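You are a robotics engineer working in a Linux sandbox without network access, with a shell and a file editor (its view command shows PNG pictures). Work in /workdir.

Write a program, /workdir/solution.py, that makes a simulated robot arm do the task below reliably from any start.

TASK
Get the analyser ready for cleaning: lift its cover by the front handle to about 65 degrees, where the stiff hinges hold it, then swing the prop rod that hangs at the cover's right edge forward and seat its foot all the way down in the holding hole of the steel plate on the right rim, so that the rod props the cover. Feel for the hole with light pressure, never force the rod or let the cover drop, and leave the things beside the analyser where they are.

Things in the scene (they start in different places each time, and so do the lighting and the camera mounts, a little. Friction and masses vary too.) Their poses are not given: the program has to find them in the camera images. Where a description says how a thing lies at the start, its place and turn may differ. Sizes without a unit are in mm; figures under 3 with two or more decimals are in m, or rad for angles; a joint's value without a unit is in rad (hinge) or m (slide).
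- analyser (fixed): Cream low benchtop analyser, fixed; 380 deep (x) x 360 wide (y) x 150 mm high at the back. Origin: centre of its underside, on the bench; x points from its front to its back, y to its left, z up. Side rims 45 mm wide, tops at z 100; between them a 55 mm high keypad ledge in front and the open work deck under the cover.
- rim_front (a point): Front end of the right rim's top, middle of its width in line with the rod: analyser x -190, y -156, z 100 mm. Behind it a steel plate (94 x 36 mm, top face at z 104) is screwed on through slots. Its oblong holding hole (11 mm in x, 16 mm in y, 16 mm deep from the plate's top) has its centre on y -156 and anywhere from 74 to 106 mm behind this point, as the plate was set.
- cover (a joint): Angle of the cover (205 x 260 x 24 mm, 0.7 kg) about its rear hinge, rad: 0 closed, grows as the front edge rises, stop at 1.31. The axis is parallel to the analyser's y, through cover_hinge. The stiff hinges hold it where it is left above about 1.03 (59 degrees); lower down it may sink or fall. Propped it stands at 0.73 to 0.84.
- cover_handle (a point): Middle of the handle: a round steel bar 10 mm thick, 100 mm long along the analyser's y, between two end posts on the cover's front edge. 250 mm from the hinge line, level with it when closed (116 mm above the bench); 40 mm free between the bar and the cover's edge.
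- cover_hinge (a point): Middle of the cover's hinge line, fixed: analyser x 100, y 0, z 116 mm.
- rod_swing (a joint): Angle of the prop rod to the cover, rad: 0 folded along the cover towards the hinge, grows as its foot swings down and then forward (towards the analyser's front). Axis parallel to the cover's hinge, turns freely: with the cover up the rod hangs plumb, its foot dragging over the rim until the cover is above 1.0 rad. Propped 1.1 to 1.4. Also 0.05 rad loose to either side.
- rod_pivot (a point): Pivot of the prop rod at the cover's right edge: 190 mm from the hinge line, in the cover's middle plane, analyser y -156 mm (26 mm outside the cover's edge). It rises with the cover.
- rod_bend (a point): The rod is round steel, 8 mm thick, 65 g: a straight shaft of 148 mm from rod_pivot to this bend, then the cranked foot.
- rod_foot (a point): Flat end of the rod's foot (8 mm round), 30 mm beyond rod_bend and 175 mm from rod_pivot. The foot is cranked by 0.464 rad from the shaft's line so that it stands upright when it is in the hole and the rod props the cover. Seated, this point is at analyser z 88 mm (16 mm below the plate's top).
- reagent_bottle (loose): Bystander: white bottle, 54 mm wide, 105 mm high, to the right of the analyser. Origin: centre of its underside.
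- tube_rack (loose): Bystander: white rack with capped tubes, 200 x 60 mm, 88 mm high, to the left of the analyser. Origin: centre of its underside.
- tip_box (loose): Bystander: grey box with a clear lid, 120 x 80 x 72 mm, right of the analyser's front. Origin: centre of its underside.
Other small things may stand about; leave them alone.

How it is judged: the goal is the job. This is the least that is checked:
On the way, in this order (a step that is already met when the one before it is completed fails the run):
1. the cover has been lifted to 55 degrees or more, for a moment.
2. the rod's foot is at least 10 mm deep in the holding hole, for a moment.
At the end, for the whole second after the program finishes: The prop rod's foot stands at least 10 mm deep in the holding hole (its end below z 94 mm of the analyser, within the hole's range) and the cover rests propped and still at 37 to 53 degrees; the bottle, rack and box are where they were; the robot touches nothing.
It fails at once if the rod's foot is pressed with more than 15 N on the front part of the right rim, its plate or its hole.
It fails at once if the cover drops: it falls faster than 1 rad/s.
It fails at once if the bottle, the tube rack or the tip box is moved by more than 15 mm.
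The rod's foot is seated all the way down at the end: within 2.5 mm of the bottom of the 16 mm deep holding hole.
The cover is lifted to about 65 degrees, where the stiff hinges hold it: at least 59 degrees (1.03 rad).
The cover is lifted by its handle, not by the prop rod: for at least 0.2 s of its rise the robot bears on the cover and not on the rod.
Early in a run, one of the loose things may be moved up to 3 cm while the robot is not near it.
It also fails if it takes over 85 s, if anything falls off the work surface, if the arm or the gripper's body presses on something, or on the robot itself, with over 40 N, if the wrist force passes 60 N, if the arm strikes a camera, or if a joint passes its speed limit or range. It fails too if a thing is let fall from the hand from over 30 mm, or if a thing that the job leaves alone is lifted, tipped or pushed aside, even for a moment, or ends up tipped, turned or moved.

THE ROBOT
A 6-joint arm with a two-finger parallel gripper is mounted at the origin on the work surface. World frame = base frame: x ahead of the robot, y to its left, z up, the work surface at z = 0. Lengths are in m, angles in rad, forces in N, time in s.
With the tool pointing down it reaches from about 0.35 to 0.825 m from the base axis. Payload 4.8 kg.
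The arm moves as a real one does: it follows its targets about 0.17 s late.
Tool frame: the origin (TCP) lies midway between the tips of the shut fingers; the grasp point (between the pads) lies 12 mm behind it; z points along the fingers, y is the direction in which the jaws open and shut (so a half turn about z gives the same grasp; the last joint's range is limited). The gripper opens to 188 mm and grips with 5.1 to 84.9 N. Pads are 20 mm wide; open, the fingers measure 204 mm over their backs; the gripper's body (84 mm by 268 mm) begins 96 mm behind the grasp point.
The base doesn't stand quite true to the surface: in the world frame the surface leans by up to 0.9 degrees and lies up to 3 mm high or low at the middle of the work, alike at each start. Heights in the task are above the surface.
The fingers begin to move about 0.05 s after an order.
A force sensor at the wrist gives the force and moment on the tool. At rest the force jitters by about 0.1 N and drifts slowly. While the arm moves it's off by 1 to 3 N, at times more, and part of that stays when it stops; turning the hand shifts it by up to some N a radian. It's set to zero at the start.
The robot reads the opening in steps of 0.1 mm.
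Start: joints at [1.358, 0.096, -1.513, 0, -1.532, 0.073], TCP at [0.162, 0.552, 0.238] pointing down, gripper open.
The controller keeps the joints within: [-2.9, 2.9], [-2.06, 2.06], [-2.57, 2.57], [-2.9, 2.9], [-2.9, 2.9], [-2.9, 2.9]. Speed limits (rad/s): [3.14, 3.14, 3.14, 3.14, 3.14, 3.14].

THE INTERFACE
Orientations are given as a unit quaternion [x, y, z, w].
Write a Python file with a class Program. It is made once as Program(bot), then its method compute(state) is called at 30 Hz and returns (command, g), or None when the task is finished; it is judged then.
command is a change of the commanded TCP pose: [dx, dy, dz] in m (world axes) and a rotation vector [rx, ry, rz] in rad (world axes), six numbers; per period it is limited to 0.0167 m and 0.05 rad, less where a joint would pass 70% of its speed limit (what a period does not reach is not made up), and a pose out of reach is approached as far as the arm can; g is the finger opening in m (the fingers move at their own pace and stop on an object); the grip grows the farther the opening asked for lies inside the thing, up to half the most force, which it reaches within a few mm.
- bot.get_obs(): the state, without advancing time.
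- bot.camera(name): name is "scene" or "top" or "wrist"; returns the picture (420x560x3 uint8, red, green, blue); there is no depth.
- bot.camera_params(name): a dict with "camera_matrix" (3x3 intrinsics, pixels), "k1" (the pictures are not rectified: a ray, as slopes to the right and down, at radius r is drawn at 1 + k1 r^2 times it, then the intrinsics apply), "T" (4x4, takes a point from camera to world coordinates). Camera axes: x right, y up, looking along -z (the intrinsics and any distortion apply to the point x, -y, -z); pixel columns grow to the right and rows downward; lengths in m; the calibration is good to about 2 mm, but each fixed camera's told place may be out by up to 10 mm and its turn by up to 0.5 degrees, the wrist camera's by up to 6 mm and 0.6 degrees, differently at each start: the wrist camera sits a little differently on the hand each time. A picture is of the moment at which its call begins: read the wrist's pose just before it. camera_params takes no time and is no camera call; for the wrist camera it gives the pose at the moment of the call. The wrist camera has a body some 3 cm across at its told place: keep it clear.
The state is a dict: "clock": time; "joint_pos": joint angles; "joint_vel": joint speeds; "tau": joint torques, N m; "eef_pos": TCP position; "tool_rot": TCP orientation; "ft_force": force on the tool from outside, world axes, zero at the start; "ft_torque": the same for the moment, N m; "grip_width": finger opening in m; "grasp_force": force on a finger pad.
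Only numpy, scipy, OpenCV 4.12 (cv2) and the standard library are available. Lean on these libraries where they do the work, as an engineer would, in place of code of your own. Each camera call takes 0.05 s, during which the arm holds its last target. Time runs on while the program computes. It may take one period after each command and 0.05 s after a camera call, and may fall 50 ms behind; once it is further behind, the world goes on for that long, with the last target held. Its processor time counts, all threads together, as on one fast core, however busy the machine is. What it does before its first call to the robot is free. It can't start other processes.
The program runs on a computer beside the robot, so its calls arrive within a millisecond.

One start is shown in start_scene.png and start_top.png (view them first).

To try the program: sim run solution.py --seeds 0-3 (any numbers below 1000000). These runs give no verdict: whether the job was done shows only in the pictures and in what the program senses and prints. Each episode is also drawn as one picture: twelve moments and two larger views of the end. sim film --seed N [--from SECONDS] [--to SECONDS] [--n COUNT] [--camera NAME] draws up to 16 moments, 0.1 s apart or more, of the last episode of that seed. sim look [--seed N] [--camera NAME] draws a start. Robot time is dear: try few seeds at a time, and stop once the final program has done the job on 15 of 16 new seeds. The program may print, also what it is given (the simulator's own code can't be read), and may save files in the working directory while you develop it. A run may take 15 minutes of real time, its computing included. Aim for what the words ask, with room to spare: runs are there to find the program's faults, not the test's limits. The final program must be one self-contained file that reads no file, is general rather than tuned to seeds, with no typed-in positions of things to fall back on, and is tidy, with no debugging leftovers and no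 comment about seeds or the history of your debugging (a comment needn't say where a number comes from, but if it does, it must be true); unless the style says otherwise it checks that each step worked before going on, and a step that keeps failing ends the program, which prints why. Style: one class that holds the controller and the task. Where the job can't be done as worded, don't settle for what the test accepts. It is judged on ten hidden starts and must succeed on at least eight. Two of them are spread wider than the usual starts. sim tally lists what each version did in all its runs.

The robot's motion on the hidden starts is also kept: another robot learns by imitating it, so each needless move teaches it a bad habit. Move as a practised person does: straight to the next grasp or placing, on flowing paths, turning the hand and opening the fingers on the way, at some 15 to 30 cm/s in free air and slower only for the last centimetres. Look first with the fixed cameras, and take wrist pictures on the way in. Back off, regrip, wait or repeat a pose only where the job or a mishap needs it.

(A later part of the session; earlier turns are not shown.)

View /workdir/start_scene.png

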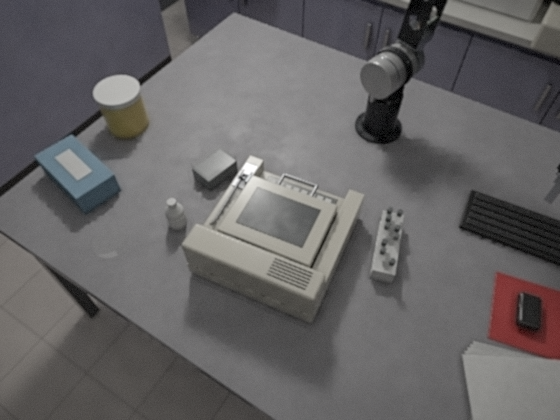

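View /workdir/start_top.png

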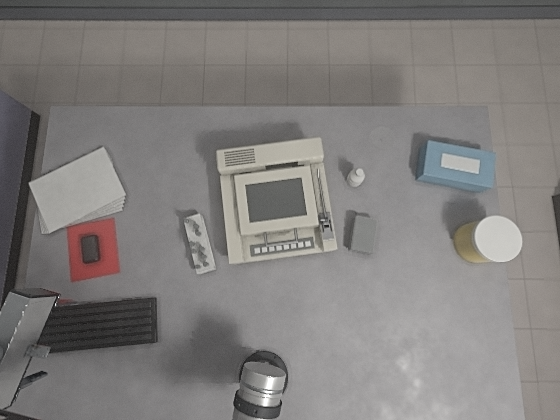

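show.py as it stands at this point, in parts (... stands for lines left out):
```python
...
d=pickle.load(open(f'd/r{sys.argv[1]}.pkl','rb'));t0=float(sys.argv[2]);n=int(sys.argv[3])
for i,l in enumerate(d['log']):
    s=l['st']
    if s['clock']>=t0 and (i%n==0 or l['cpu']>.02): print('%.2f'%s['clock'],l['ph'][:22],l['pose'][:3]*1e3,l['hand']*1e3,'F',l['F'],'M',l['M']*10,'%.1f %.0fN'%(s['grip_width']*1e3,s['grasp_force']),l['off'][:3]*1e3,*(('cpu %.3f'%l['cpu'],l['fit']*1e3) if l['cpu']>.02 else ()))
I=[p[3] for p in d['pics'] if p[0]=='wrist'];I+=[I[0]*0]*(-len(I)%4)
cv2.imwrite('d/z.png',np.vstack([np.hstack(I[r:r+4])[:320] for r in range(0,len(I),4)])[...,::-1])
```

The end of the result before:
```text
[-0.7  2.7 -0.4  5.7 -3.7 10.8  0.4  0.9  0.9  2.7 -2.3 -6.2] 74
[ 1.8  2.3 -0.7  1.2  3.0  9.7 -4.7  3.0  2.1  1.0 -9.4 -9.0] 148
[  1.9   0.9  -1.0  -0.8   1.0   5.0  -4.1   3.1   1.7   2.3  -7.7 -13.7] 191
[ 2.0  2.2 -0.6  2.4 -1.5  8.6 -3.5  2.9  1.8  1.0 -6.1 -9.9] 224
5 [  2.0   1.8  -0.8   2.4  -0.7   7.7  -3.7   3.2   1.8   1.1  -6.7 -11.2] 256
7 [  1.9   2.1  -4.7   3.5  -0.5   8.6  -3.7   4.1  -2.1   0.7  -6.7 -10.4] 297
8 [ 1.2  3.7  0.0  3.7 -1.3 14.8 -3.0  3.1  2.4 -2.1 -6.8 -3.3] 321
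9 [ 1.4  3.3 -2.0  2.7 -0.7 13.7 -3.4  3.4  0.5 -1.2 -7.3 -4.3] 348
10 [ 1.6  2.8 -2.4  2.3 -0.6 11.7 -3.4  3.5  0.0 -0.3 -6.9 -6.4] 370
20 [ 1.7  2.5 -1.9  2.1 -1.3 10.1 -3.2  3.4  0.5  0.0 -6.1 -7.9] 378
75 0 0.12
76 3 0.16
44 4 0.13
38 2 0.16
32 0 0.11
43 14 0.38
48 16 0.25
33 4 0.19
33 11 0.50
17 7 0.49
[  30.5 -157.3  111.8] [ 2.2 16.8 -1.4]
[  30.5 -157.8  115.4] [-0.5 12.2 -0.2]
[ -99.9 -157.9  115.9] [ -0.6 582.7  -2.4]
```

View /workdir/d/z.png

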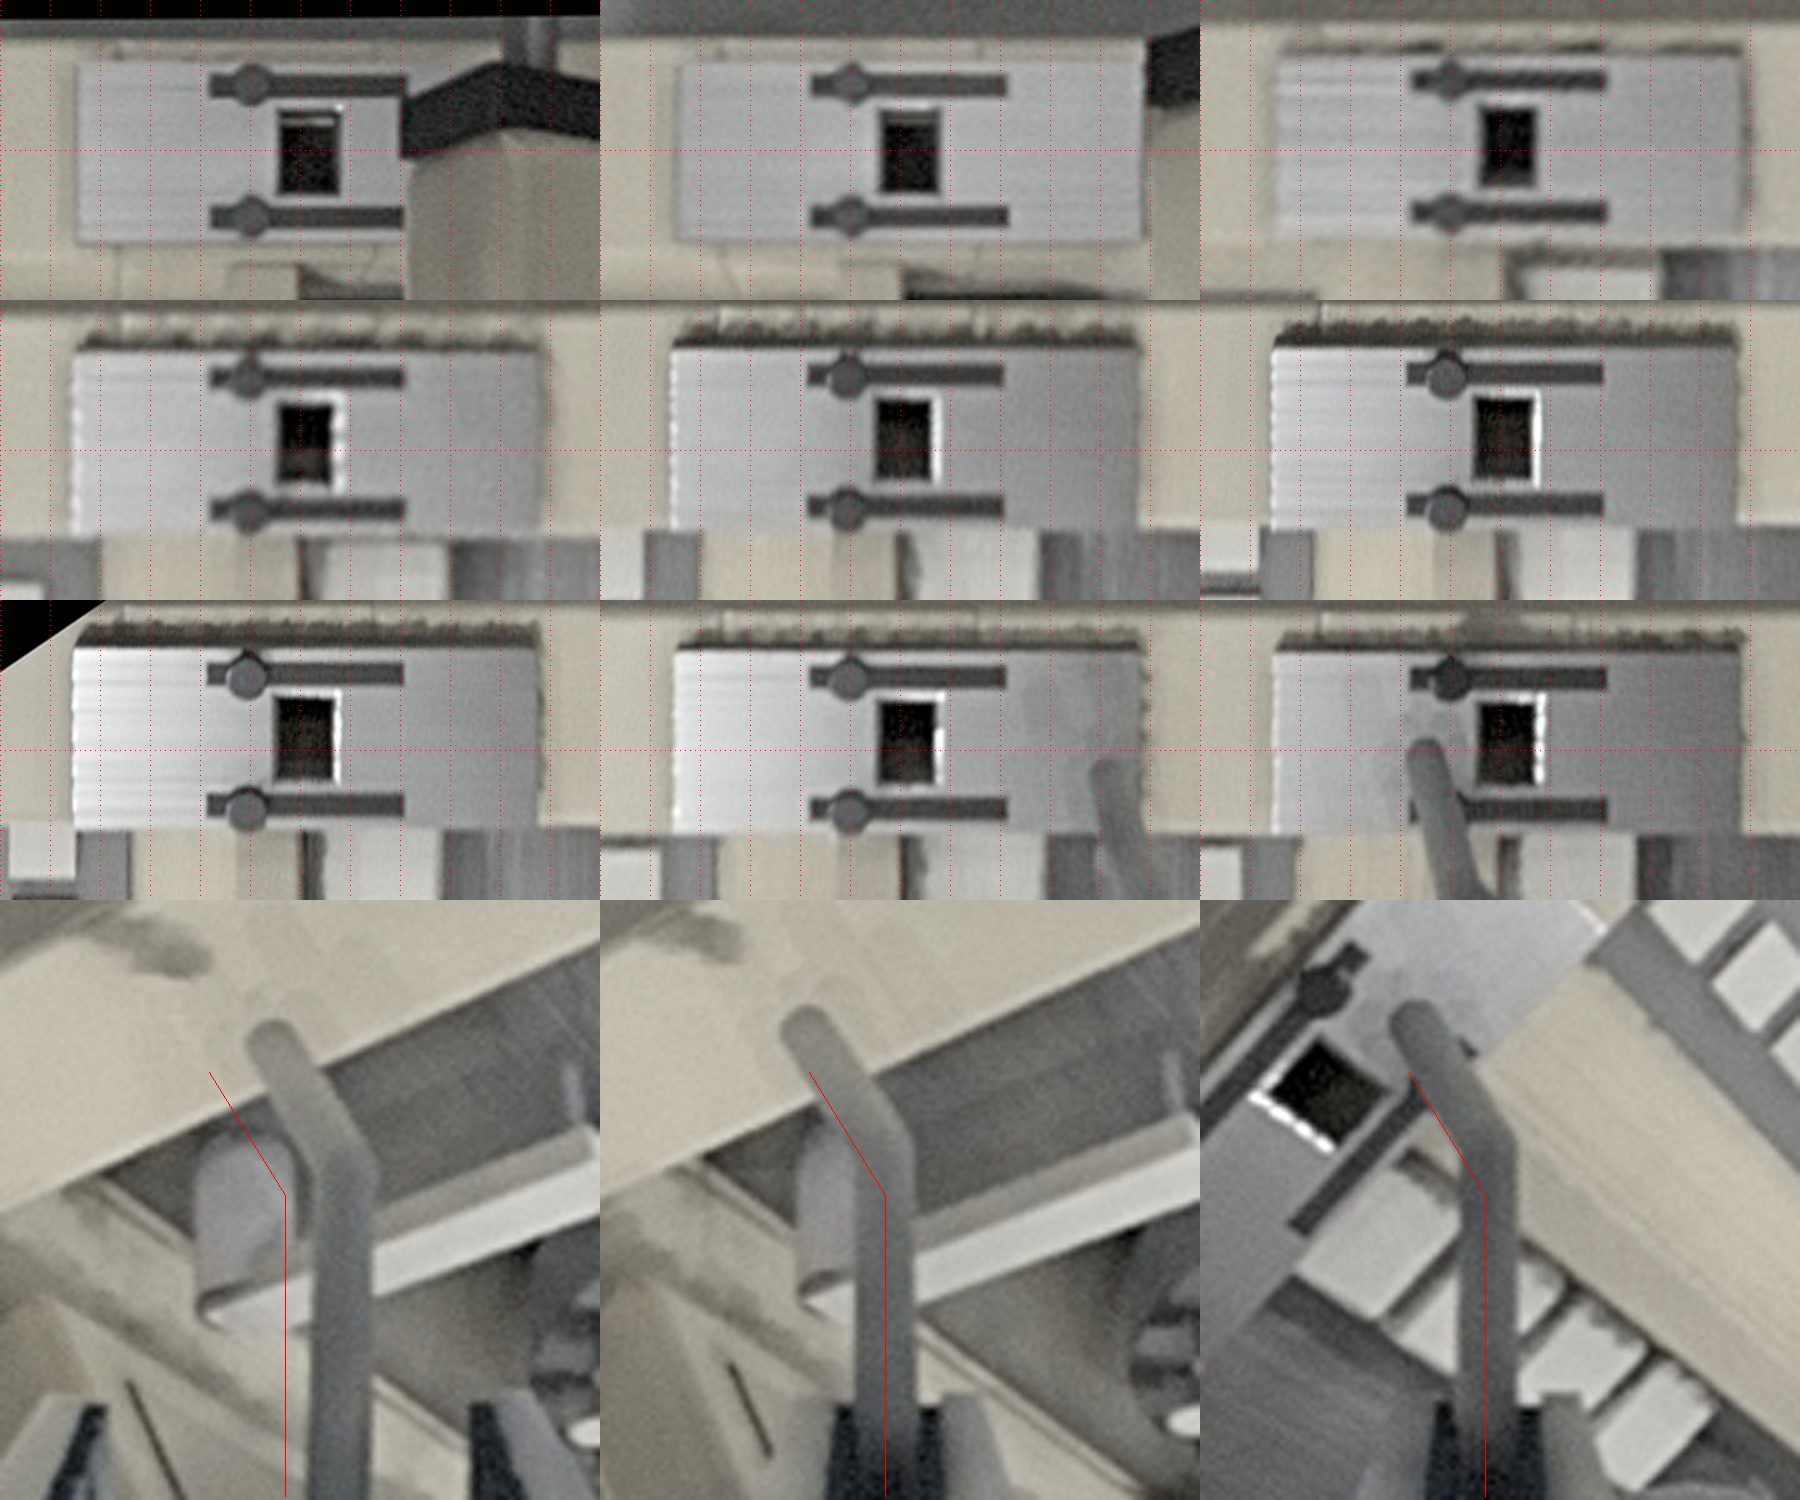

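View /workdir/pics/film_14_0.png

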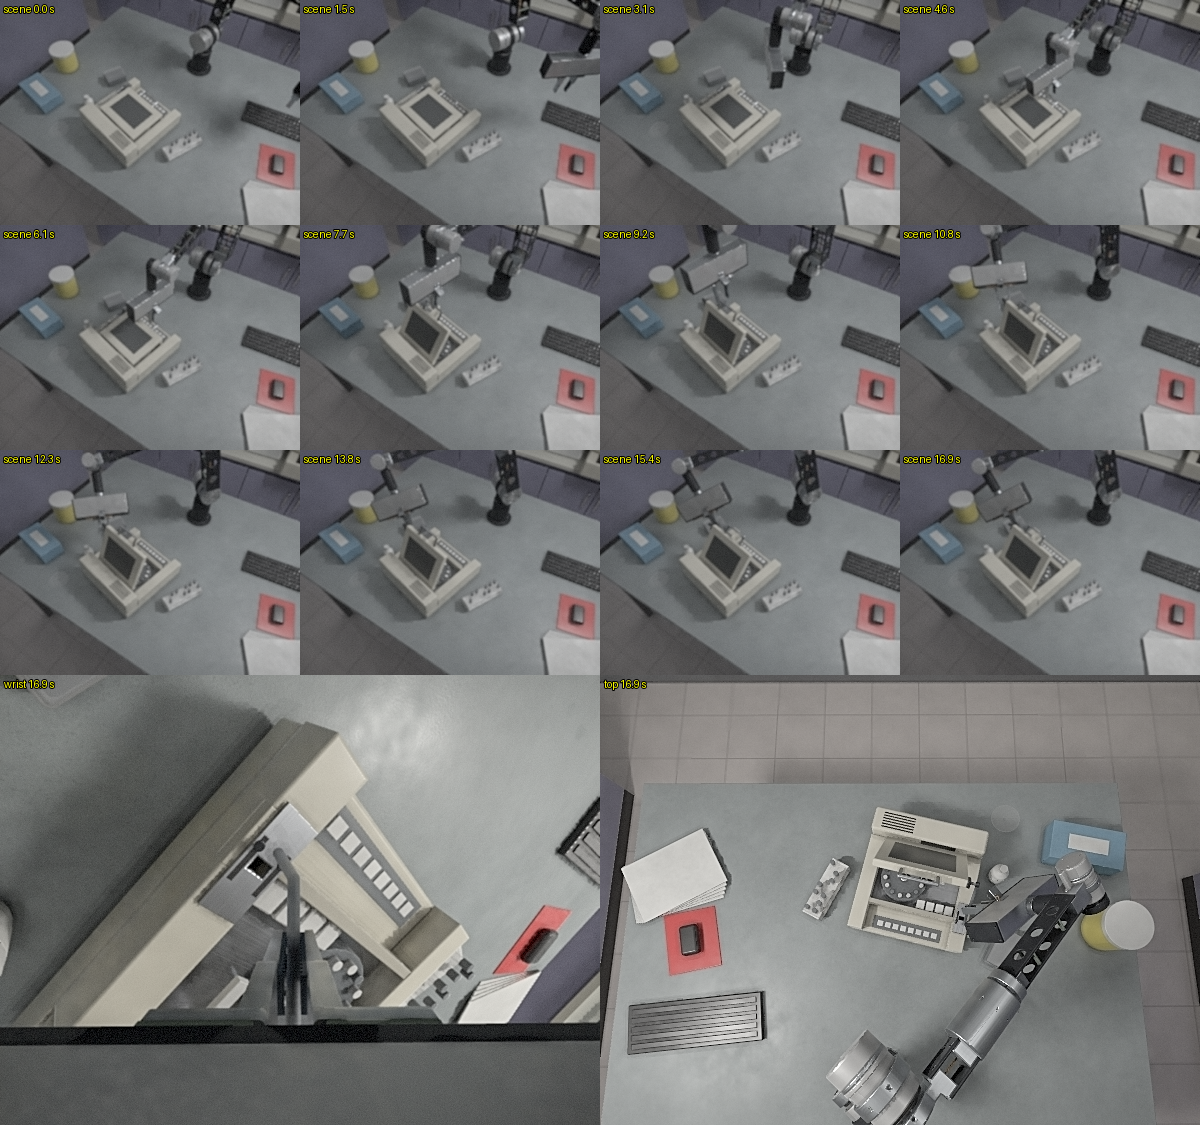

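```bash
cd /workdir; cat > ed.py <<'E'
import re
s=open('solution.py').read()
def rep(a,b):
    global s
    assert a in s,a
    s=s.replace(a,b)
def between(a,b,new):
    global s
    i=s.index(a);j=s.index(b,i) if b else len(s)
    s=s[:i]+new+s[j:]
def save(): open('solution.py','w').write(s)
E
python3 - <<'E'
from ed import *
between('PLUMB =','\n','PLUMB = np.arctan2(FOOT_END[0], -FOOT_END[2])')
rep('+ np.arctan2(FOOT_END[0], -FOOT_END[2])','+ PLUMB')
rep('HOLE_RANGE = (-0.116, -0.084)','''HOLE_X, HOLE_PLAY = -0.100, 0.016
PLATE_MARKS = np.array([(-0.1055, -0.0945, -0.164, -0.148, 0.1035),
                        (-0.1195, -0.0805, -0.1712, -0.1668, 0.1042),
                        (-0.1195, -0.0805, -0.1452, -0.1408, 0.1042)])''')
rep('LAG = 0.2','LAG = 0.2\nWRIST = np.array([0.0, 0.0, -0.369])')
between('        self.position = self.state','        self.rough','''        actual = Rotation.from_quat(self.state["tool_rot"])
        self.rotation = Rotation.align_vectors([0, 0, -1], actual.apply([0, 0, 1]))[0] * actual
        self.position = self.state["eef_pos"] + actual.apply(WRIST) - self.rotation.apply(WRIST)
        self.opening = self.state["grip_width"]
        self.plate_seen = False
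''')
rep('np.zeros(12)','np.zeros(13)')
between('        if self.free:','        turn =','        step = limit(position - self.position, MAX_STEP)\n')
between('        self.sent = self.sent','        return np.r_[step','')
between('    def learn_offset','    def now','')
rep('        self.free = False\n','');rep('        self.free = True\n','')
rep('fit[6:]','fit[6:12]')
between('    def find_edges','        pixels =','''    def find_edges(self, grey, told, rects, reach, on_plate=False):
        T = self.viewpoint(told, self.fit)
        nominal, along = map(np.vstack, zip(*map(outline, rects)))
        slide = np.array([on_plate, 0, 0])
        points = nominal + slide * self.fit[12]
''')
rep('''        return told, points[good], pixels''','''        over_rim = points + (T[:3, 3] - points) * (PLATE_Z - points[:, 2:]) / (T[2, 3] - points[:, 2:])
        good &= on_plate | (over_rim[:, 1] > -0.130)
        return told, slide, nominal[good], pixels''')
between('def outline','def limit','''def outline(rect):
    x0, x1, y0, y1, z = rect
    corners = np.array([[x0, y0, z], [x1, y0, z], [x1, y1, z], [x0, y1, z]])
    points, along = [], []
    for corner, side in zip(corners, np.roll(corners, -1, 0) - corners):
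        count = int(np.clip(np.linalg.norm(side) / 0.005, 2, 14))
        points += [corner + u * side for u in np.linspace(0, 1, count + 2)[1:-1]]
        along += [np.sign(side)] * count
    return np.array(points), np.array(along)


''')
rep('0.007], [2, 1, 3, 3, 3])','0.007, 0.03], [2, 1, 3, 3, 3, 1])')
rep('project(points, inverse','project(points + slide * fit[12], inverse')
rep('for told, points, pixels','for told, slide, points, pixels')
rep('[:-12]','[:-13]');rep('coarse[1]','coarse[2]')
rep('def adjust(self, edges)','def adjust(self, edges, loss="cauchy")');rep('loss="soft_l1"','loss=loss');rep('adjust([coarse])','adjust([coarse], "soft_l1")')
rep('''KEYPAD], 5))
        self.adjust(self.edges)''','''KEYPAD], 5))
        self.adjust(self.edges, "soft_l1")''')
between('    def look_at_plate','    # The task','''    def find_plate(self, grey, told):
        cell = 0.0005
        x, y = np.meshgrid(HOLE_X + cell * np.arange(-86, 87), ROD_Y + cell * np.arange(-33, 34))
        points = np.c_[x.ravel(), y.ravel(), np.full(x.size, PLATE_Z)]
        pixels = project(points, self.viewpoint(told, self.fit), self.lens).astype(np.float32)
        flat = cv2.remap(grey, pixels.reshape(*x.shape, 2), None, cv2.INTER_LINEAR)
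        pattern = np.ones(x.shape, np.float32)
        for (x0, x1, y0, y1, _), shade in zip(PLATE_MARKS, (0, 0.5, 0.5)):
            pattern[(x >= x0) & (x <= x1) & (y >= y0) & (y <= y1)] = shade
        margin = round(HOLE_PLAY / cell) + 6
        match = cv2.matchTemplate(np.log(flat + 20), cv2.blur(pattern, (5, 5))[:, margin:-margin],
                                  cv2.TM_CCOEFF_NORMED)[0]
        if match.max() > 0.6:
            self.fit[12] = (match.argmax() - margin) * cell
            self.plate_seen = True

    def look_at_plate(self):
        grey, told = self.picture()
        if not self.plate_seen:
            self.find_plate(grey, told)
        if self.plate_seen:
            self.edges.append(self.find_edges(grey, told, PLATE_MARKS, 3, on_plate=True))
        self.edges.append(self.find_edges(grey, told, [KEYPAD], 3))
        self.adjust(self.edges)

''')
rep('''        yield from self.swing_rod()
''','''        yield from self.swing_rod()
        yield from self.seat_rod()
        yield from self.let_go()
''')
rep('[0, 0, 0.005], 0','[0, 0, 0.005 - 0.0035 * angle], 0')
rep('''duration,
                               [(t, self.look_at_plate) for t in (1.3, 1.7)])''','duration)')
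rep('(2.0,1.6,1.2, 0.8, 0.4)','(1.9, 1.2, 0.7)')
between('        for _ in range(10):',None,'''        self.look_at_plate()
        yield from self.grip(ROD_THICKNESS, 0.0015, "rod")

    def foot(self):
        point, rotation = self.hand()
        rod = rotation * (Rotation.from_euler("ZX", [ROD_TURN, ROD_TILT]) * DOWN).inv()
        return point + rod.apply(FOOT_END + [0, 0, ROD_GRIP])

    def foot_pose(self, foot):
        return self.rod_pose(*rod_angles(foot[0], foot[2])) + [0, foot[1] - ROD_Y, 0, 0, 0, 0]

    def force(self):
        return self.state["ft_force"] @ self.frame()[:3, :3]

    def over_hole(self):
        return np.array([HOLE_X + self.fit[12], ROD_Y, PLATE_Z + 0.006])

    def move_foot(self, start, end, duration):
        yield from self.follow(lambda t: self.foot_pose(start + ease(t / duration) * (end - start)), duration)

    def swing_rod(self):
        start = on_cover(PIVOT_RADIUS, COVER_UP, ROD_Y) - [0, 0, np.linalg.norm(FOOT_END)]
        yield from self.move_foot(start, self.over_hole(), 1.6)

    def seat_rod(self):
        target = self.over_hole()
        loads = []
        while target[2] > SEAT_Z - 0.008:
            if len(loads) < 10:
                loads.append(self.force())
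            push = self.force() - np.mean(loads[-5:], 0)
            if push[2] > 4:
                break
            target[2] -= 0.008 / 30
            yield self.foot_pose(target)
        yield from self.hold(0.6)
        self.picture()

    def let_go(self):
        self.opening = OPENING
        yield from self.hold(0.2)
        yield from self.glide([(0.9, self.backed_off(self.pose, 0.08))])
        self.picture()
''')
save()
E
sed -i 's/off=s.offset.copy()/foot=s.foot()/' harness.txt; sed -i "s/l\['off'\]\[:3\]/l['foot']/" show.py; ./go.sh 0; python3 show.py 0 4.6 3
```

View /workdir/d/z.png

```text
seed 0: ran (19.7 s)
  peaks (forces smoothed over 0.04 s; joint_speed as a share of its limit): {'wrist_N': 13.4, 'joint_speed': 0.25}
seed 0 drawn, picture: /workdir/pics/film_15_0.png
4.65 take_handle/glide/foll [-150.4   -1.1  117.8] [-151.3   -3.0  129.9] F [ 0.3 -1.5 -0.6] M [-0.8  0.2 -0.1] 44.0 0N [-140.8  -46.8   74.9]
4.75 take_handle/glide/foll [-150.2   -0.6  114.1] [-151.1   -2.9  123.5] F [-0.1 -2.2  0.1] M [-0.8  0.1 -0.1] 44.0 0N [-140.6  -46.8   68.5]
4.85 take_handle/glide/foll [-150.1   -0.2  111.9] [-150.8   -2.4  118.5] F [ 0.2 -1.9 -0.5] M [-0.8 -0.0 -0.2] 44.0 0N [-140.3  -46.2   63.5]
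4.95 take_handle/glide/foll [-150.0   -0.0  111.0] [-150.6   -1.5  114.9] F [ 0.1 -1.2 -0.4] M [-0.7  0.1 -0.1] 44.0 0N [-139.8  -45.3   59.9]
5.10 take_handle/grip/hold [-150.0   -0.0  111.0] [-150.3   -0.8  111.9] F [-0.3 -1.5 -0.5] M [-0.7  0.0  0.0] 44.0 0N [-139.5  -44.7   57.0]
5.20 take_handle/grip/hold [-150.0   -0.0  111.0] [-150.2   -0.5  111.4] F [-0.1 -1.8 -0.2] M [-0.7  0.2 -0.2] 32.6 0N [-139.3  -44.3   56.5]
5.30 take_handle/grip/hold [-150.0   -0.0  111.0] [-150.2   -0.4  111.4] F [ 0.0 -1.6 -0.1] M [-0.7 -0.0 -0.2] 13.4 0N [-139.2  -44.2   56.5]
5.40 take_handle/grip/hold [-150.0   -0.0  111.0] [-150.1   -0.4  111.4] F [ 0.0 -1.3 -0.3] M [-0.7  0.6 -0.1] 9.7 14N [-138.9  -44.2   56.5]
5.50 take_handle/grip/hold [-150.0   -0.0  111.0] [-150.1   -0.4  111.4] F [-0.0 -2.4  0.1] M [-2.5 -0.0 -0.3] 9.6 23N [-138.9  -44.2   56.5]
5.60 lift_cover/follow [-150.0    0.0  112.2] [-150.1   -0.4  111.4] F [ 0.0 -2.4  0.4] M [-2.5 -0.2 -0.1] 9.6 23N [-138.9  -44.2   56.5]
5.70 lift_cover/follow [-150.0    0.0  115.8] [-150.1   -0.4  111.4] F [-0.0 -2.4  0.6] M [-2.5 -0.3 -0.1] 9.6 23N [-139.0  -44.1   56.4]
5.80 lift_cover/follow [-149.8    0.0  121.6] [-150.1   -0.4  111.4] F [ 0.2 -2.3  0.6] M [-2.7 -0.7 -0.1] 9.6 23N [-139.0  -44.1   56.4]
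5.90 lift_cover/follow [-149.3    0.0  129.3] [-150.1   -0.4  112.1] F [ 5.9 -2.5 -6.6] M [ -1.5 -12.8  -0.2] 9.6 23N [-139.1  -44.1   57.1]
6.00 lift_cover/follow [-148.5    0.0  138.8] [-150.0   -0.4  118.3] F [ 5.7 -1.2 -5.7] M [ -1.8 -10.4   0.1] 9.6 23N [-139.0  -44.1   63.3]
6.10 lift_cover/follow [-147.1    0.0  149.7] [-149.7   -0.5  125.7] F [ 5.4 -1.3 -6.4] M [-1.8 -9.5 -0.1] 9.6 23N [-138.7  -44.2   70.7]
6.20 lift_cover/follow [-144.9    0.0  162.0] [-149.0   -0.5  134.9] F [ 4.8 -2.3 -7.2] M [-2.3 -8.6 -0.1] 9.6 23N [-138.0  -44.2   79.8]
6.30 lift_cover/follow [-141.8    0.0  175.2] [-147.7   -0.6  146.4] F [ 3.7 -2.8 -5.9] M [-2.1 -8.2  0.0] 9.6 23N [-136.7  -44.3   91.4]
6.40 lift_cover/follow [-137.8    0.0  189.2] [-145.5   -0.6  160.0] F [ 3.9 -2.1 -7.4] M [-2.5 -6.1 -0.1] 9.6 23N [-134.5  -44.3  105.0]
6.50 lift_cover/follow [-132.7    0.0  203.7] [-142.2   -0.7  174.6] F [ 2.7 -4.7 -9.0] M [-6.7 -5.9 -0.0] 9.6 23N [-131.1  -44.4  119.6]
6.60 lift_cover/follow [-126.5    0.0  218.4] [-137.4   -0.8  191.2] F [ 4.4 -5.8 -8.1] M [-9.1 -5.4  0.0] 9.6 23N [-126.0  -44.5  136.3]
6.70 lift_cover/follow [-119.2    0.0  233.0] [-132.0   -0.9  206.5] F [ 4.4 -5.0 -8.7] M [-9.9 -9.5  0.0] 9.6 23N [-120.4  -44.7  151.7]
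6.80 lift_cover/follow [-110.8    0.0  247.3] [-125.7   -1.0  221.1] F [ 5.0 -5.6 -8.3] M [-9.3 -7.2 -0.0] 9.6 23N [-114.1  -44.9  166.4]
6.90 lift_cover/follow [-101.6    0.0  261.0] [-118.4   -1.1  235.5] F [ 4.1 -5.8 -8.3] M [-9.6 -9.6 -0.1] 9.6 23N [-106.8  -45.0  180.8]
7.00 lift_cover/follow [-91.7   0.0 273.9] [-110.2   -1.2  249.5] F [  4.9  -5.7 -10.2] M [-9.8 -9.7 -0.1] 9.6 23N [-98.6 -45.1 194.8]
7.10 lift_cover/follow [-81.2   0.0 285.9] [-101.1   -1.3  262.9] F [ 5.5 -5.1 -9.2] M [-9.9 -8.5 -0.1] 9.6 23N [-89.6 -45.2 208.2]
7.20 lift_cover/follow [-70.4   0.0 296.8] [-91.5  -1.4 275.5] F [  2.7  -5.9 -13.5] M [-10.8 -10.6   0.1] 9.6 23N [-80.0 -45.4 220.8]
7.30 lift_cover/follow [-59.6   0.0 306.5] [-81.3  -1.5 287.2] F [  4.4  -6.2 -12.2] M [-10.9  -8.5  -0.0] 9.6 23N [-69.9 -45.5 232.5]
7.40 lift_cover/follow [-49.0   0.0 315.0] [-70.9  -1.6 297.8] F [  3.8  -5.7 -11.0] M [-11.0  -7.6   0.0] 9.6 23N [-59.5 -45.6 243.1]
7.50 lift_cover/follow [-39.0   0.0 322.2] [-60.5  -1.7 307.2] F [  3.3  -5.7 -11.8] M [-11.0  -6.6   0.1] 9.6 23N [-49.2 -45.7 252.6]
7.60 lift_cover/follow [-29.8   0.0 328.2] [-50.4  -1.8 315.6] F [  3.1  -5.8 -12.7] M [-11.1  -5.2   0.0] 9.6 23N [-39.1 -45.8 260.9]
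7.70 lift_cover/follow [-21.7   0.0 333.1] [-40.8  -1.9 322.7] F [  2.2  -5.7 -12.6] M [-11.3  -3.8   0.0] 9.6 23N [-29.6 -45.9 268.0]
7.80 lift_cover/follow [-15.0   0.0 336.8] [-32.0  -1.9 328.6] F [  2.0  -5.6 -11.6] M [-11.4  -2.7   0.1] 9.6 23N [-20.9 -46.0 273.9]
7.90 lift_cover/follow [-10.0   0.0 339.4] [-24.3  -2.0 333.4] F [  1.4  -5.5 -10.9] M [-11.6  -1.6   0.3] 9.6 23N [-13.2 -46.0 278.7]
8.00 lift_cover/follow [ -6.8   0.0 341.0] [-17.9  -2.0 337.1] F [  0.7  -6.7 -11.1] M [-11.8  -0.9   0.2] 9.6 23N [ -6.8 -46.1 282.4]
8.10 lift_cover/follow [ -5.7   0.0 341.5] [-13.1  -2.1 339.7] F [  1.1  -6.1 -10.7] M [-11.8  -0.4   0.2] 9.6 23N [ -2.0 -46.2 285.0]
8.20 lift_cover/hold [ -5.7   0.0 341.5] [-10.1  -2.1 341.3] F [  0.5  -6.3 -10.8] M [-11.9  -0.0   0.3] 9.6 23N [  1.0 -46.2 286.6]
8.30 lift_cover/hold [ -5.7   0.0 341.5] [ -8.8  -2.1 341.9] F [  0.8  -6.6 -11.0] M [-12.0  -0.1   0.3] 9.6 23N [  2.2 -46.2 287.1]
8.40 lift_cover/hold [ -5.7   0.0 341.5] [ -8.6  -1.9 342.3] F [ 0.1 -6.9 -2.6] M [-5.7  0.0 -0.2] 10.5 0N [  2.4 -45.9 287.5]
8.50 take_rod/glide/follow [ -5.7  -0.1 341.8] [ -7.9   4.8 345.3] F [ 0.3 -4.4  1.0] M [-3.9 -0.1 -0.1] 28.2 0N [  3.7 -38.7 290.3]
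8.60 take_rod/glide/follow [ -5.7  -1.5 345.2] [ -7.5   4.1 344.9] F [ 0.1 -0.6 -0.3] M [ 0.5  0.3 -0.2] 41.9 0N [  4.0 -39.4 289.8]
8.70 take_rod/glide/follow [ -6.0  -5.0 351.4] [ -6.8   0.8 344.6] F [-0.1 -2.7 -0.4] M [-1.5  0.1 -0.2] 43.8 0N [  4.4 -42.8 289.5]
8.80 take_rod/glide/follow [ -6.4 -11.0 359.0] [ -5.5  -1.1 347.7] F [ 0.6 -1.1 -0.8] M [-0.8 -0.1 -0.1] 44.0 0N [  6.0 -44.6 292.6]
8.90 take_rod/glide/follow [ -7.2 -20.0 366.6] [ -5.9  -3.5 353.3] F [ 0.2 -0.9 -0.7] M [ 0.1  0.1 -0.2] 44.0 0N [  5.5 -46.5 297.8]
9.00 take_rod/glide/follow [ -8.4 -32.5 372.8] [ -6.5 -11.1 360.4] F [ 0.0 -1.5  0.7] M [-0.5  0.1 -0.2] 44.0 0N [  4.6 -53.4 304.3]
9.10 take_rod/glide/follow [-10.0 -48.9 376.2] [ -7.3 -21.1 367.3] F [-0.5 -1.2 -0.1] M [-0.8  0.1 -0.2] 44.0 0N [  3.2 -62.3 310.3]
9.20 take_rod/glide/follow [-12.0 -68.2 376.7] [ -8.5 -34.2 372.8] F [ 0.6 -1.6 -0.2] M [-1.2 -0.0 -0.1] 44.0 0N [  1.1 -73.8 314.6]
9.30 take_rod/glide/follow [-14.1 -89.5 374.4] [-10.0 -50.6 375.9] F [-0.0 -1.3 -0.4] M [-1.7  0.0 -0.1] 44.0 0N [ -1.7 -88.1 316.1]
9.40 take_rod/glide/follow [ -17.2 -122.5  365.9] [-12.5 -79.0 376.1] F [-1.3 -1.6  1.7] M [-2.5  0.2 -0.2] 44.0 0N [  -6.1 -112.4  313.6] cpu 0.021 [  2.1   1.2  -1.6   2.3  -0.2   4.6  -3.6   3.4   1.0   1.7  -5.9 -13.9  11.7]
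9.55 take_rod/glide/follow [ -18.8 -143.5  357.2] [ -14.1 -101.2  374.4] F [ 0.4 -2.0 -0.6] M [-4.5  0.3 -0.3] 44.0 0N [  -9.0 -131.8  310.4]
9.65 take_rod/glide/follow [ -20.0 -162.4  346.2] [ -15.8 -119.5  369.7] F [2.1 0.6 0.9] M [-1.9  0.3  0.0] 44.0 0N [ -11.7 -146.2  303.9]
9.75 take_rod/glide/follow [ -20.5 -178.0  333.1] [ -18.9 -147.1  359.5] F [ 0.2 -1.1  0.2] M [-4.3  0.9 -0.1] 44.0 0N [ -16.0 -170.3  292.4]
9.85 take_rod/glide/follow [ -20.1 -189.2  317.9] [ -21.4 -170.1  347.9] F [-1.2 -3.7  0.5] M [-7.8  2.2 -0.1] 44.0 0N [ -19.0 -189.5  279.5]
9.95 take_rod/glide/follow [ -18.7 -195.5  301.2] [ -21.8 -184.5  334.7] F [-1.1 -1.7 -0.7] M [-7.0  2.1 -0.1] 44.0 0N [ -19.3 -200.2  265.4]
10.05 take_rod/glide/follow [ -16.6 -197.8  283.6] [ -21.6 -195.6  319.4] F [-0.8 -0.5 -0.6] M [-7.1  2.6 -0.1] 44.0 0N [ -18.7 -207.9  249.5]
10.12 take_rod/glide/follow [ -13.4 -196.4  262.8] [ -20.9 -203.2  302.5] F [ 0.6 -1.7 -1.5] M [-7.5  2.9 -0.1] 44.0 0N [ -17.1 -212.2  232.1] cpu 0.028 [  2.1   1.9  -4.1   2.9   0.4   7.6  -4.0   3.7  -1.5   1.8  -6.8 -11.2  11.5]
10.20 take_rod/glide/follow [ -12.4 -195.4  257.1] [ -20.6 -204.3  296.6] F [-1.1 -1.1 -2.6] M [-8.4  3.6 -0.2] 44.0 0N [ -16.6 -212.5  226.1]
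10.30 take_rod/glide/follow [  -9.2 -191.2  240.4] [ -17.5 -204.9  281.1] F [ 0.7 -2.0  2.4] M [-6.6  2.5 -0.6] 44.0 0N [ -12.4 -211.0  210.4]
10.40 take_rod/glide/follow [  -5.9 -185.8  225.4] [ -15.0 -202.9  260.9] F [-1.4 -1.1 -0.2] M [-8.1  4.3  0.0] 44.0 0N [  -9.1 -207.0  190.2]
10.50 take_rod/glide/follow [  -2.6 -180.3  212.9] [ -11.4 -198.7  243.9] F [-0.2 -1.9  0.3] M [-8.3  4.6 -0.1] 44.0 0N [  -4.6 -201.2  173.2]
10.60 take_rod/glide/follow [   1.9 -172.6  199.2] [  -6.8 -191.2  222.6] F [ 0.4 -1.4 -0.8] M [-8.1  4.6 -0.1] 44.0 0N [   1.1 -192.3  151.9]
10.75 take_rod/glide/follow [   4.5 -168.1  192.9] [  -3.8 -186.8  212.2] F [-0.9 -3.3  0.9] M [-8.7  5.3 -0.3] 44.0 0N [   4.6 -187.3  141.5]
10.85 take_rod/glide/follow [   6.9 -164.1  188.6] [  -0.0 -179.0  202.2] F [-0.7 -1.8 -1.7] M [-8.2  5.3  0.0] 44.0 0N [   8.6 -178.8  131.6]
10.95 take_rod/glide/follow [   8.8 -160.8  185.9] [   3.3 -171.9  194.9] F [ 0.6 -1.4 -1.2] M [-8.4  5.1 -0.1] 44.0 0N [  11.9 -171.5  124.3]
11.05 take_rod/glide/follow [  10.3 -158.3  184.3] [   6.2 -166.0  190.0] F [ 0.6 -0.7 -0.8] M [-8.5  5.0 -0.2] 44.0 0N [  14.7 -165.5  119.5]
11.15 take_rod/glide/follow [  11.2 -156.7  183.7] [   8.8 -160.6  187.3] F [-0.9 -1.3 -1.1] M [-8.4  5.0 -0.2] 44.0 0N [  17.3 -160.2  116.7]
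11.25 take_rod/glide/follow [  11.7 -156.0  183.5] [  11.1 -155.4  185.9] F [-0.2 -0.7 -0.3] M [-8.0  4.5 -0.1] 44.0 0N [  19.5 -155.0  115.3]
11.32 take_rod/grip/hold [  11.7 -156.0  183.5] [  11.6 -152.5  184.3] F [ 0.3  0.4 -0.8] M [-7.0  4.2  0.1] 44.0 0N [  19.8 -152.2  113.6] cpu 0.024 [  2.0   2.2  -4.2   5.3   1.8   8.9  -4.0   4.0  -1.6   1.3  -7.0 -10.2  11.3]
11.40 take_rod/grip/hold [  11.7 -156.0  183.5] [  11.4 -153.0  183.8] F [-0.4 -1.6 -0.8] M [-8.5  4.8 -0.0] 44.0 0N [  19.5 -152.8  113.2]
11.50 take_rod/grip/hold [  11.7 -156.0  183.5] [  11.2 -153.3  183.3] F [-0.3 -1.1 -1.0] M [-8.2  4.7 -0.1] 32.6 0N [  19.2 -153.2  112.6]
11.60 take_rod/grip/hold [  11.7 -156.0  183.5] [  11.0 -153.5  182.9] F [-0.4 -1.0 -0.6] M [-8.3  4.7 -0.1] 12.1 0N [  19.0 -153.3  112.2]
11.70 take_rod/grip/hold [  11.7 -156.0  183.5] [  10.9 -153.4  182.8] F [-1.6 -0.6  0.1] M [-7.1  5.0  1.9] 7.5 28N [  18.9 -153.3  112.1]
11.80 take_rod/grip/hold [  11.7 -156.0  183.5] [  10.9 -153.4  182.8] F [-1.4 -0.5  0.1] M [-7.1  4.8  1.9] 7.4 37N [  18.9 -153.2  112.1]
11.90 swing_rod/move_foot/fo [  10.9 -156.0  183.5] [  10.9 -153.8  182.8] F [-1.2  0.1 -1.2] M [-8.1  6.1  2.4] 7.4 37N [  18.9 -153.7  112.2]
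12.00 swing_rod/move_foot/fo [   8.7 -156.0  183.6] [  10.5 -154.2  182.9] F [-0.9  0.9 -1.9] M [-8.1  5.9  2.4] 7.4 37N [  18.3 -154.1  112.2]
12.10 swing_rod/move_foot/fo [   5.3 -156.0  183.6] [   9.1 -154.9  183.0] F [-1.0  1.9 -2.8] M [-8.8  6.5  2.1] 7.4 37N [  16.2 -154.8  112.2]
12.20 swing_rod/move_foot/fo [   0.7 -156.0  183.5] [   6.4 -156.1  183.2] F [-0.4  2.8 -2.4] M [-8.6  6.4  1.6] 7.4 37N [  12.1 -155.9  112.4]
12.30 swing_rod/move_foot/fo [  -4.9 -156.0  183.3] [   3.3 -156.8  183.6] F [-0.8  3.5 -2.7] M [-8.0  5.7  1.3] 7.4 37N [   7.3 -156.6  112.6]
12.40 swing_rod/move_foot/fo [ -11.3 -156.0  183.0] [  -0.0 -157.1  184.1] F [-0.8  3.5 -1.6] M [-6.0  3.9  0.7] 7.4 37N [   1.9 -157.0  113.0]
12.50 swing_rod/move_foot/fo [ -18.3 -156.0  182.5] [  -3.4 -157.6  184.4] F [0.5 4.5 0.3] M [-3.8  2.0  0.6] 7.4 38N [  -3.7 -157.7  113.3]
12.60 swing_rod/move_foot/fo [ -25.5 -156.0  182.0] [  -9.6 -157.4  184.1] F [0.3 4.6 0.6] M [-4.0  2.1  0.7] 7.4 37N [ -12.6 -157.5  113.1]
12.70 swing_rod/move_foot/fo [ -32.9 -156.0  181.3] [ -16.4 -157.3  183.6] F [0.2 2.6 0.3] M [-4.0  1.7  0.5] 7.4 37N [ -22.2 -157.4  112.8]
12.80 swing_rod/move_foot/fo [ -40.1 -156.0  180.6] [ -24.3 -157.1  182.8] F [-0.3  3.5  0.0] M [-4.5  1.4  0.1] 7.4 37N [ -33.0 -157.2  112.2]
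12.90 swing_rod/move_foot/fo [ -46.9 -156.0  179.8] [ -32.3 -156.8  181.8] F [-0.3  2.7 -0.4] M [-5.0  1.4  0.1] 7.4 37N [ -43.8 -156.9  111.6]
13.00 swing_rod/move_foot/fo [ -53.0 -156.0  179.0] [ -39.8 -156.7  180.8] F [0.2 1.9 0.2] M [-5.2  0.8 -0.2] 7.4 37N [ -54.0 -156.7  111.1]
13.10 swing_rod/move_foot/fo [ -58.2 -156.0  178.3] [ -46.7 -156.5  179.9] F [-0.1  3.1 -0.5] M [-5.6  0.7 -0.1] 7.4 37N [ -63.3 -156.5  110.8]
13.20 swing_rod/move_foot/fo [ -62.2 -156.0  177.8] [ -52.9 -156.4  179.1] F [-0.5  2.1  0.2] M [-6.0  0.5 -0.3] 7.4 37N [ -71.5 -156.4  110.5]
13.30 swing_rod/move_foot/fo [ -64.8 -156.0  177.4] [ -58.0 -156.3  178.5] F [ 0.2  1.9 -0.9] M [-6.3  0.3 -0.3] 7.4 37N [ -78.4 -156.3  110.4]
13.40 swing_rod/move_foot/fo [ -65.7 -156.0  177.3] [ -61.9 -156.2  178.0] F [-0.5  2.2 -0.6] M [-6.4  0.3 -0.0] 7.4 37N [ -83.7 -156.2  110.3]
13.50 seat_rod [ -66.0 -156.0  176.6] [ -64.4 -156.1  177.6] F [-1.0  2.3 -0.6] M [-6.4  0.2 -0.1] 7.4 37N [ -87.0 -156.1  110.2]
13.60 seat_rod [ -66.2 -156.0  175.9] [ -65.2 -156.2  177.5] F [-0.8  2.2 -0.9] M [-6.8  0.3  0.2] 7.4 37N [ -88.1 -156.2  110.2]
13.70 seat_rod [ -66.5 -156.0  175.1] [ -65.2 -156.3  177.5] F [-0.5  2.0 -0.8] M [-6.8  0.2 -0.3] 7.4 37N [ -88.1 -156.3  110.1]
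13.80 seat_rod [ -66.8 -156.0  174.4] [ -65.9 -155.9  175.9] F [-0.9  1.0  0.8] M [-5.8 -0.0  0.1] 7.4 38N [ -88.6 -155.9  108.5]
13.90 seat_rod [ -67.1 -156.0  173.7] [ -66.7 -155.4  174.1] F [-1.7  1.0  0.4] M [-6.4  0.6  0.1] 7.4 37N [ -89.0 -155.7  106.6]
14.00 seat_rod [ -67.3 -156.0  173.0] [ -67.0 -155.4  173.7] F [-1.4  1.3  0.6] M [-6.5  0.3 -0.0] 7.4 37N [ -89.1 -155.6  106.1]
14.10 seat_rod [ -67.6 -156.0  172.3] [ -67.3 -155.4  173.4] F [-1.3  1.6  0.4] M [-6.5  0.4 -0.0] 7.4 37N [ -89.2 -155.5  105.7]
14.20 seat_rod [ -67.9 -156.0  171.6] [ -67.5 -155.6  172.9] F [-0.8  1.7 -0.3] M [-6.7  0.3 -0.3] 7.4 37N [ -89.1 -155.6  105.1]
14.30 seat_rod [ -68.2 -156.0  170.9] [ -67.9 -155.7  172.3] F [-0.6  2.0 -0.6] M [-7.0  0.5 -0.3] 7.4 37N [ -89.1 -155.7  104.4]
14.40 seat_rod [ -68.4 -156.0  170.1] [ -68.1 -155.8  171.7] F [-0.1  1.5 -0.9] M [-7.3  0.4 -0.8] 7.4 37N [ -89.0 -155.8  103.7]
14.50 seat_rod [ -68.7 -156.0  169.4] [ -68.4 -155.9  171.0] F [-0.1  2.0 -0.7] M [-7.4  0.1 -0.8] 7.4 37N [ -89.0 -155.9  103.0]
14.60 seat_rod [ -69.0 -156.0  168.7] [ -68.6 -156.0  170.4] F [-0.1  1.9 -1.1] M [-7.3  0.2 -1.0] 7.4 37N [ -88.9 -156.0  102.2]
14.70 seat_rod [ -69.2 -156.0  168.0] [ -68.9 -156.0  169.7] F [ 0.2  2.0 -1.4] M [-7.4 -0.0 -1.0] 7.4 37N [ -88.9 -156.0  101.4]
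14.80 seat_rod [ -69.5 -156.0  167.3] [ -69.2 -156.0  169.0] F [ 0.2  2.0 -1.2] M [-7.2 -0.0 -1.1] 7.4 37N [ -88.9 -156.0  100.7]
14.90 seat_rod [ -69.8 -156.0  166.5] [ -69.4 -156.0  168.3] F [ 0.2  1.8 -1.4] M [-7.3 -0.3 -1.4] 7.4 37N [ -88.9 -156.0   99.9]
15.00 seat_rod [ -70.1 -156.0  165.8] [ -69.7 -156.0  167.6] F [ 0.2  1.9 -1.5] M [-7.2 -0.1 -1.4] 7.4 37N [ -88.9 -156.0   99.1]
15.10 seat_rod [ -70.3 -156.0  165.1] [ -69.9 -156.0  166.9] F [ 0.3  2.3 -1.0] M [-7.3 -0.3 -1.7] 7.4 37N [ -88.8 -156.0   98.3]
15.20 seat_rod [ -70.6 -156.0  164.4] [ -70.2 -156.0  166.1] F [ 0.5  1.8 -1.2] M [-7.3 -0.5 -1.7] 7.4 37N [ -88.8 -156.0   97.5]
15.30 seat_rod [ -70.9 -156.0  163.6] [ -70.5 -156.0  165.4] F [ 0.6  1.9 -1.4] M [-7.4 -0.7 -1.8] 7.4 37N [ -88.8 -156.0   96.7]
15.40 seat_rod [ -71.1 -156.0  162.9] [ -70.7 -156.0  164.7] F [ 0.8  1.8 -1.2] M [-7.4 -1.1 -2.0] 7.4 37N [ -88.8 -156.0   95.9]
15.50 seat_rod [ -71.4 -156.0  162.2] [ -70.9 -156.0  164.0] F [ 1.0  1.8 -1.2] M [-7.6 -1.1 -2.2] 7.4 37N [ -88.7 -156.1   95.1]
15.60 seat_rod [ -71.6 -156.0  161.4] [ -71.2 -156.0  163.3] F [ 1.5  1.6 -1.4] M [-7.5 -1.7 -2.4] 7.4 37N [ -88.7 -156.0   94.3]
15.70 seat_rod [ -71.9 -156.0  160.7] [ -71.4 -156.0  162.5] F [ 1.7  2.2 -1.4] M [-7.6 -2.0 -2.7] 7.4 37N [ -88.7 -156.1   93.5]
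15.80 seat_rod [ -72.2 -156.0  160.0] [ -71.6 -156.1  161.8] F [ 1.9  2.3 -1.6] M [-7.7 -2.5 -3.0] 7.4 37N [ -88.6 -156.1   92.7]
15.90 seat_rod [ -72.4 -156.0  159.2] [ -71.9 -156.1  161.1] F [ 2.1  2.2 -1.6] M [-7.8 -2.9 -3.3] 7.4 37N [ -88.6 -156.1   92.0]
16.00 seat_rod [ -72.7 -156.0  158.5] [ -72.1 -156.1  160.4] F [ 2.3  2.2 -1.3] M [-7.9 -3.6 -3.9] 7.4 37N [ -88.5 -156.1   91.2]
16.10 seat_rod [ -73.0 -156.0  157.7] [ -72.3 -156.1  159.6] F [ 2.9  2.3 -1.5] M [-7.9 -4.1 -4.4] 7.4 37N [ -88.5 -156.1   90.4]
16.20 seat_rod [ -73.2 -156.0  157.0] [ -72.5 -156.1  158.9] F [ 3.2  1.9 -1.8] M [-8.0 -5.0 -5.0] 7.4 37N [ -88.4 -156.1   89.6]
16.30 seat_rod [ -73.5 -156.0  156.2] [ -72.7 -156.0  158.2] F [ 3.5  1.6 -1.6] M [-8.4 -5.3 -5.3] 7.4 37N [ -88.3 -156.0   88.9]
16.40 seat_rod [ -73.7 -156.0  155.5] [ -72.9 -155.9  157.5] F [ 3.2  1.2 -1.4] M [-8.6 -5.6 -5.6] 7.4 37N [ -88.2 -155.8   88.1]
16.50 seat_rod [ -74.0 -156.0  154.8] [ -72.9 -155.8  157.3] F [3.5 0.6 0.7] M [-7.4 -5.2 -5.6] 7.4 36N [ -88.0 -155.7   87.8]
16.60 seat_rod/hold [ -74.1 -156.0  154.3] [ -72.9 -155.8  157.3] F [ 3.1 -0.6  3.5] M [-5.7 -4.6 -5.5] 7.4 36N [ -87.7 -155.6   87.7]
16.70 seat_rod/hold [ -74.1 -156.0  154.3] [ -72.9 -155.7  157.2] F [ 3.0 -0.7  6.1] M [-2.2 -4.8 -5.5] 7.4 36N [ -87.4 -155.5   87.6]
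16.80 seat_rod/hold [ -74.1 -156.0  154.3] [ -72.9 -155.7  157.2] F [ 3.2 -0.9  6.9] M [-1.1 -5.0 -5.7] 7.4 36N [ -87.2 -155.5   87.6]
16.90 seat_rod/hold [ -74.1 -156.0  154.3] [ -72.9 -155.7  157.2] F [ 3.3 -0.9  7.1] M [-0.9 -4.8 -5.7] 7.4 36N [ -87.2 -155.5   87.5]
17.00 seat_rod/hold [ -74.1 -156.0  154.3] [ -72.9 -155.7  157.2] F [ 3.2 -1.1  7.2] M [-0.8 -4.8 -5.7] 7.4 36N [ -87.1 -155.5   87.6]
17.10 seat_rod/hold [ -74.1 -156.0  154.3] [ -72.9 -155.7  157.2] F [ 3.2 -1.0  7.2] M [-0.8 -4.9 -5.6] 7.4 36N [ -87.1 -155.5   87.6]
17.20 let_go/hold [ -74.1 -156.0  154.3] [ -72.9 -155.7  157.2] F [ 3.2 -1.1  7.2] M [-0.8 -4.8 -5.5] 7.4 36N [ -87.1 -155.5   87.6]
17.35 let_go/hold [ -74.1 -156.0  154.3] [ -75.6 -157.4  155.0] F [-3.5 -4.2 -3.1] M [-12.1   4.3   1.8] 12.6 0N [ -90.2 -157.7   85.4]
17.45 let_go/glide/follow [ -74.2 -156.2  154.5] [ -76.7 -160.1  154.4] F [-0.4 -3.9 -0.4] M [-10.0   1.4  -0.4] 33.6 0N [ -91.4 -160.2   84.9]
17.55 let_go/glide/follow [ -74.6 -158.8  158.1] [ -77.3 -161.0  154.2] F [-1.2 -1.3 -0.7] M [-8.1  1.9  0.3] 42.7 0N [ -92.0 -161.1   84.7]
17.65 let_go/glide/follow [ -75.4 -163.7  165.1] [ -76.9 -159.8  154.2] F [-0.4 -1.2 -1.6] M [-8.6  1.5 -0.2] 43.9 0N [ -91.6 -159.9   84.6]
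17.75 let_go/glide/follow [ -76.4 -170.4  174.3] [ -76.9 -158.9  157.3] F [-1.3 -0.8 -1.5] M [-8.4  1.8  0.3] 44.0 0N [ -91.7 -158.9   87.8]
17.85 let_go/glide/follow [ -77.6 -177.9  184.8] [ -75.7 -160.2  165.5] F [ 0.4  1.6 -1.1] M [-6.9  1.1 -0.0] 44.0 0N [ -90.4 -160.2   95.9]
17.95 let_go/glide/follow [ -78.8 -185.6  195.5] [ -75.9 -167.7  175.7] F [-0.7  0.8  0.5] M [-7.8  1.2 -0.2] 44.0 0N [ -90.4 -167.6  106.1]
18.05 let_go/glide/follow [ -79.9 -192.6  205.3] [ -77.0 -176.2  186.8] F [-0.9 -1.3 -0.2] M [-8.3  1.5 -0.0] 44.0 0N [ -91.4 -176.2  117.1]
18.15 let_go/glide/follow [ -80.8 -198.2  213.2] [ -78.3 -184.7  197.9] F [-1.2 -1.5 -0.5] M [-8.0  1.3 -0.1] 44.0 0N [ -92.6 -184.8  128.2]
18.25 let_go/glide/follow [ -81.4 -201.7  218.0] [ -79.7 -192.1  206.7] F [-1.3 -2.3 -0.8] M [-8.3  1.7 -0.0] 44.0 0N [ -94.0 -192.2  137.1]
18.35  [ -81.5 -202.4  219.0] [ -81.1 -199.9  215.9] F [-0.1 -1.4  0.4] M [-8.3  1.5 -0.1] 44.0 0N [ -95.5 -199.9  146.3]
```

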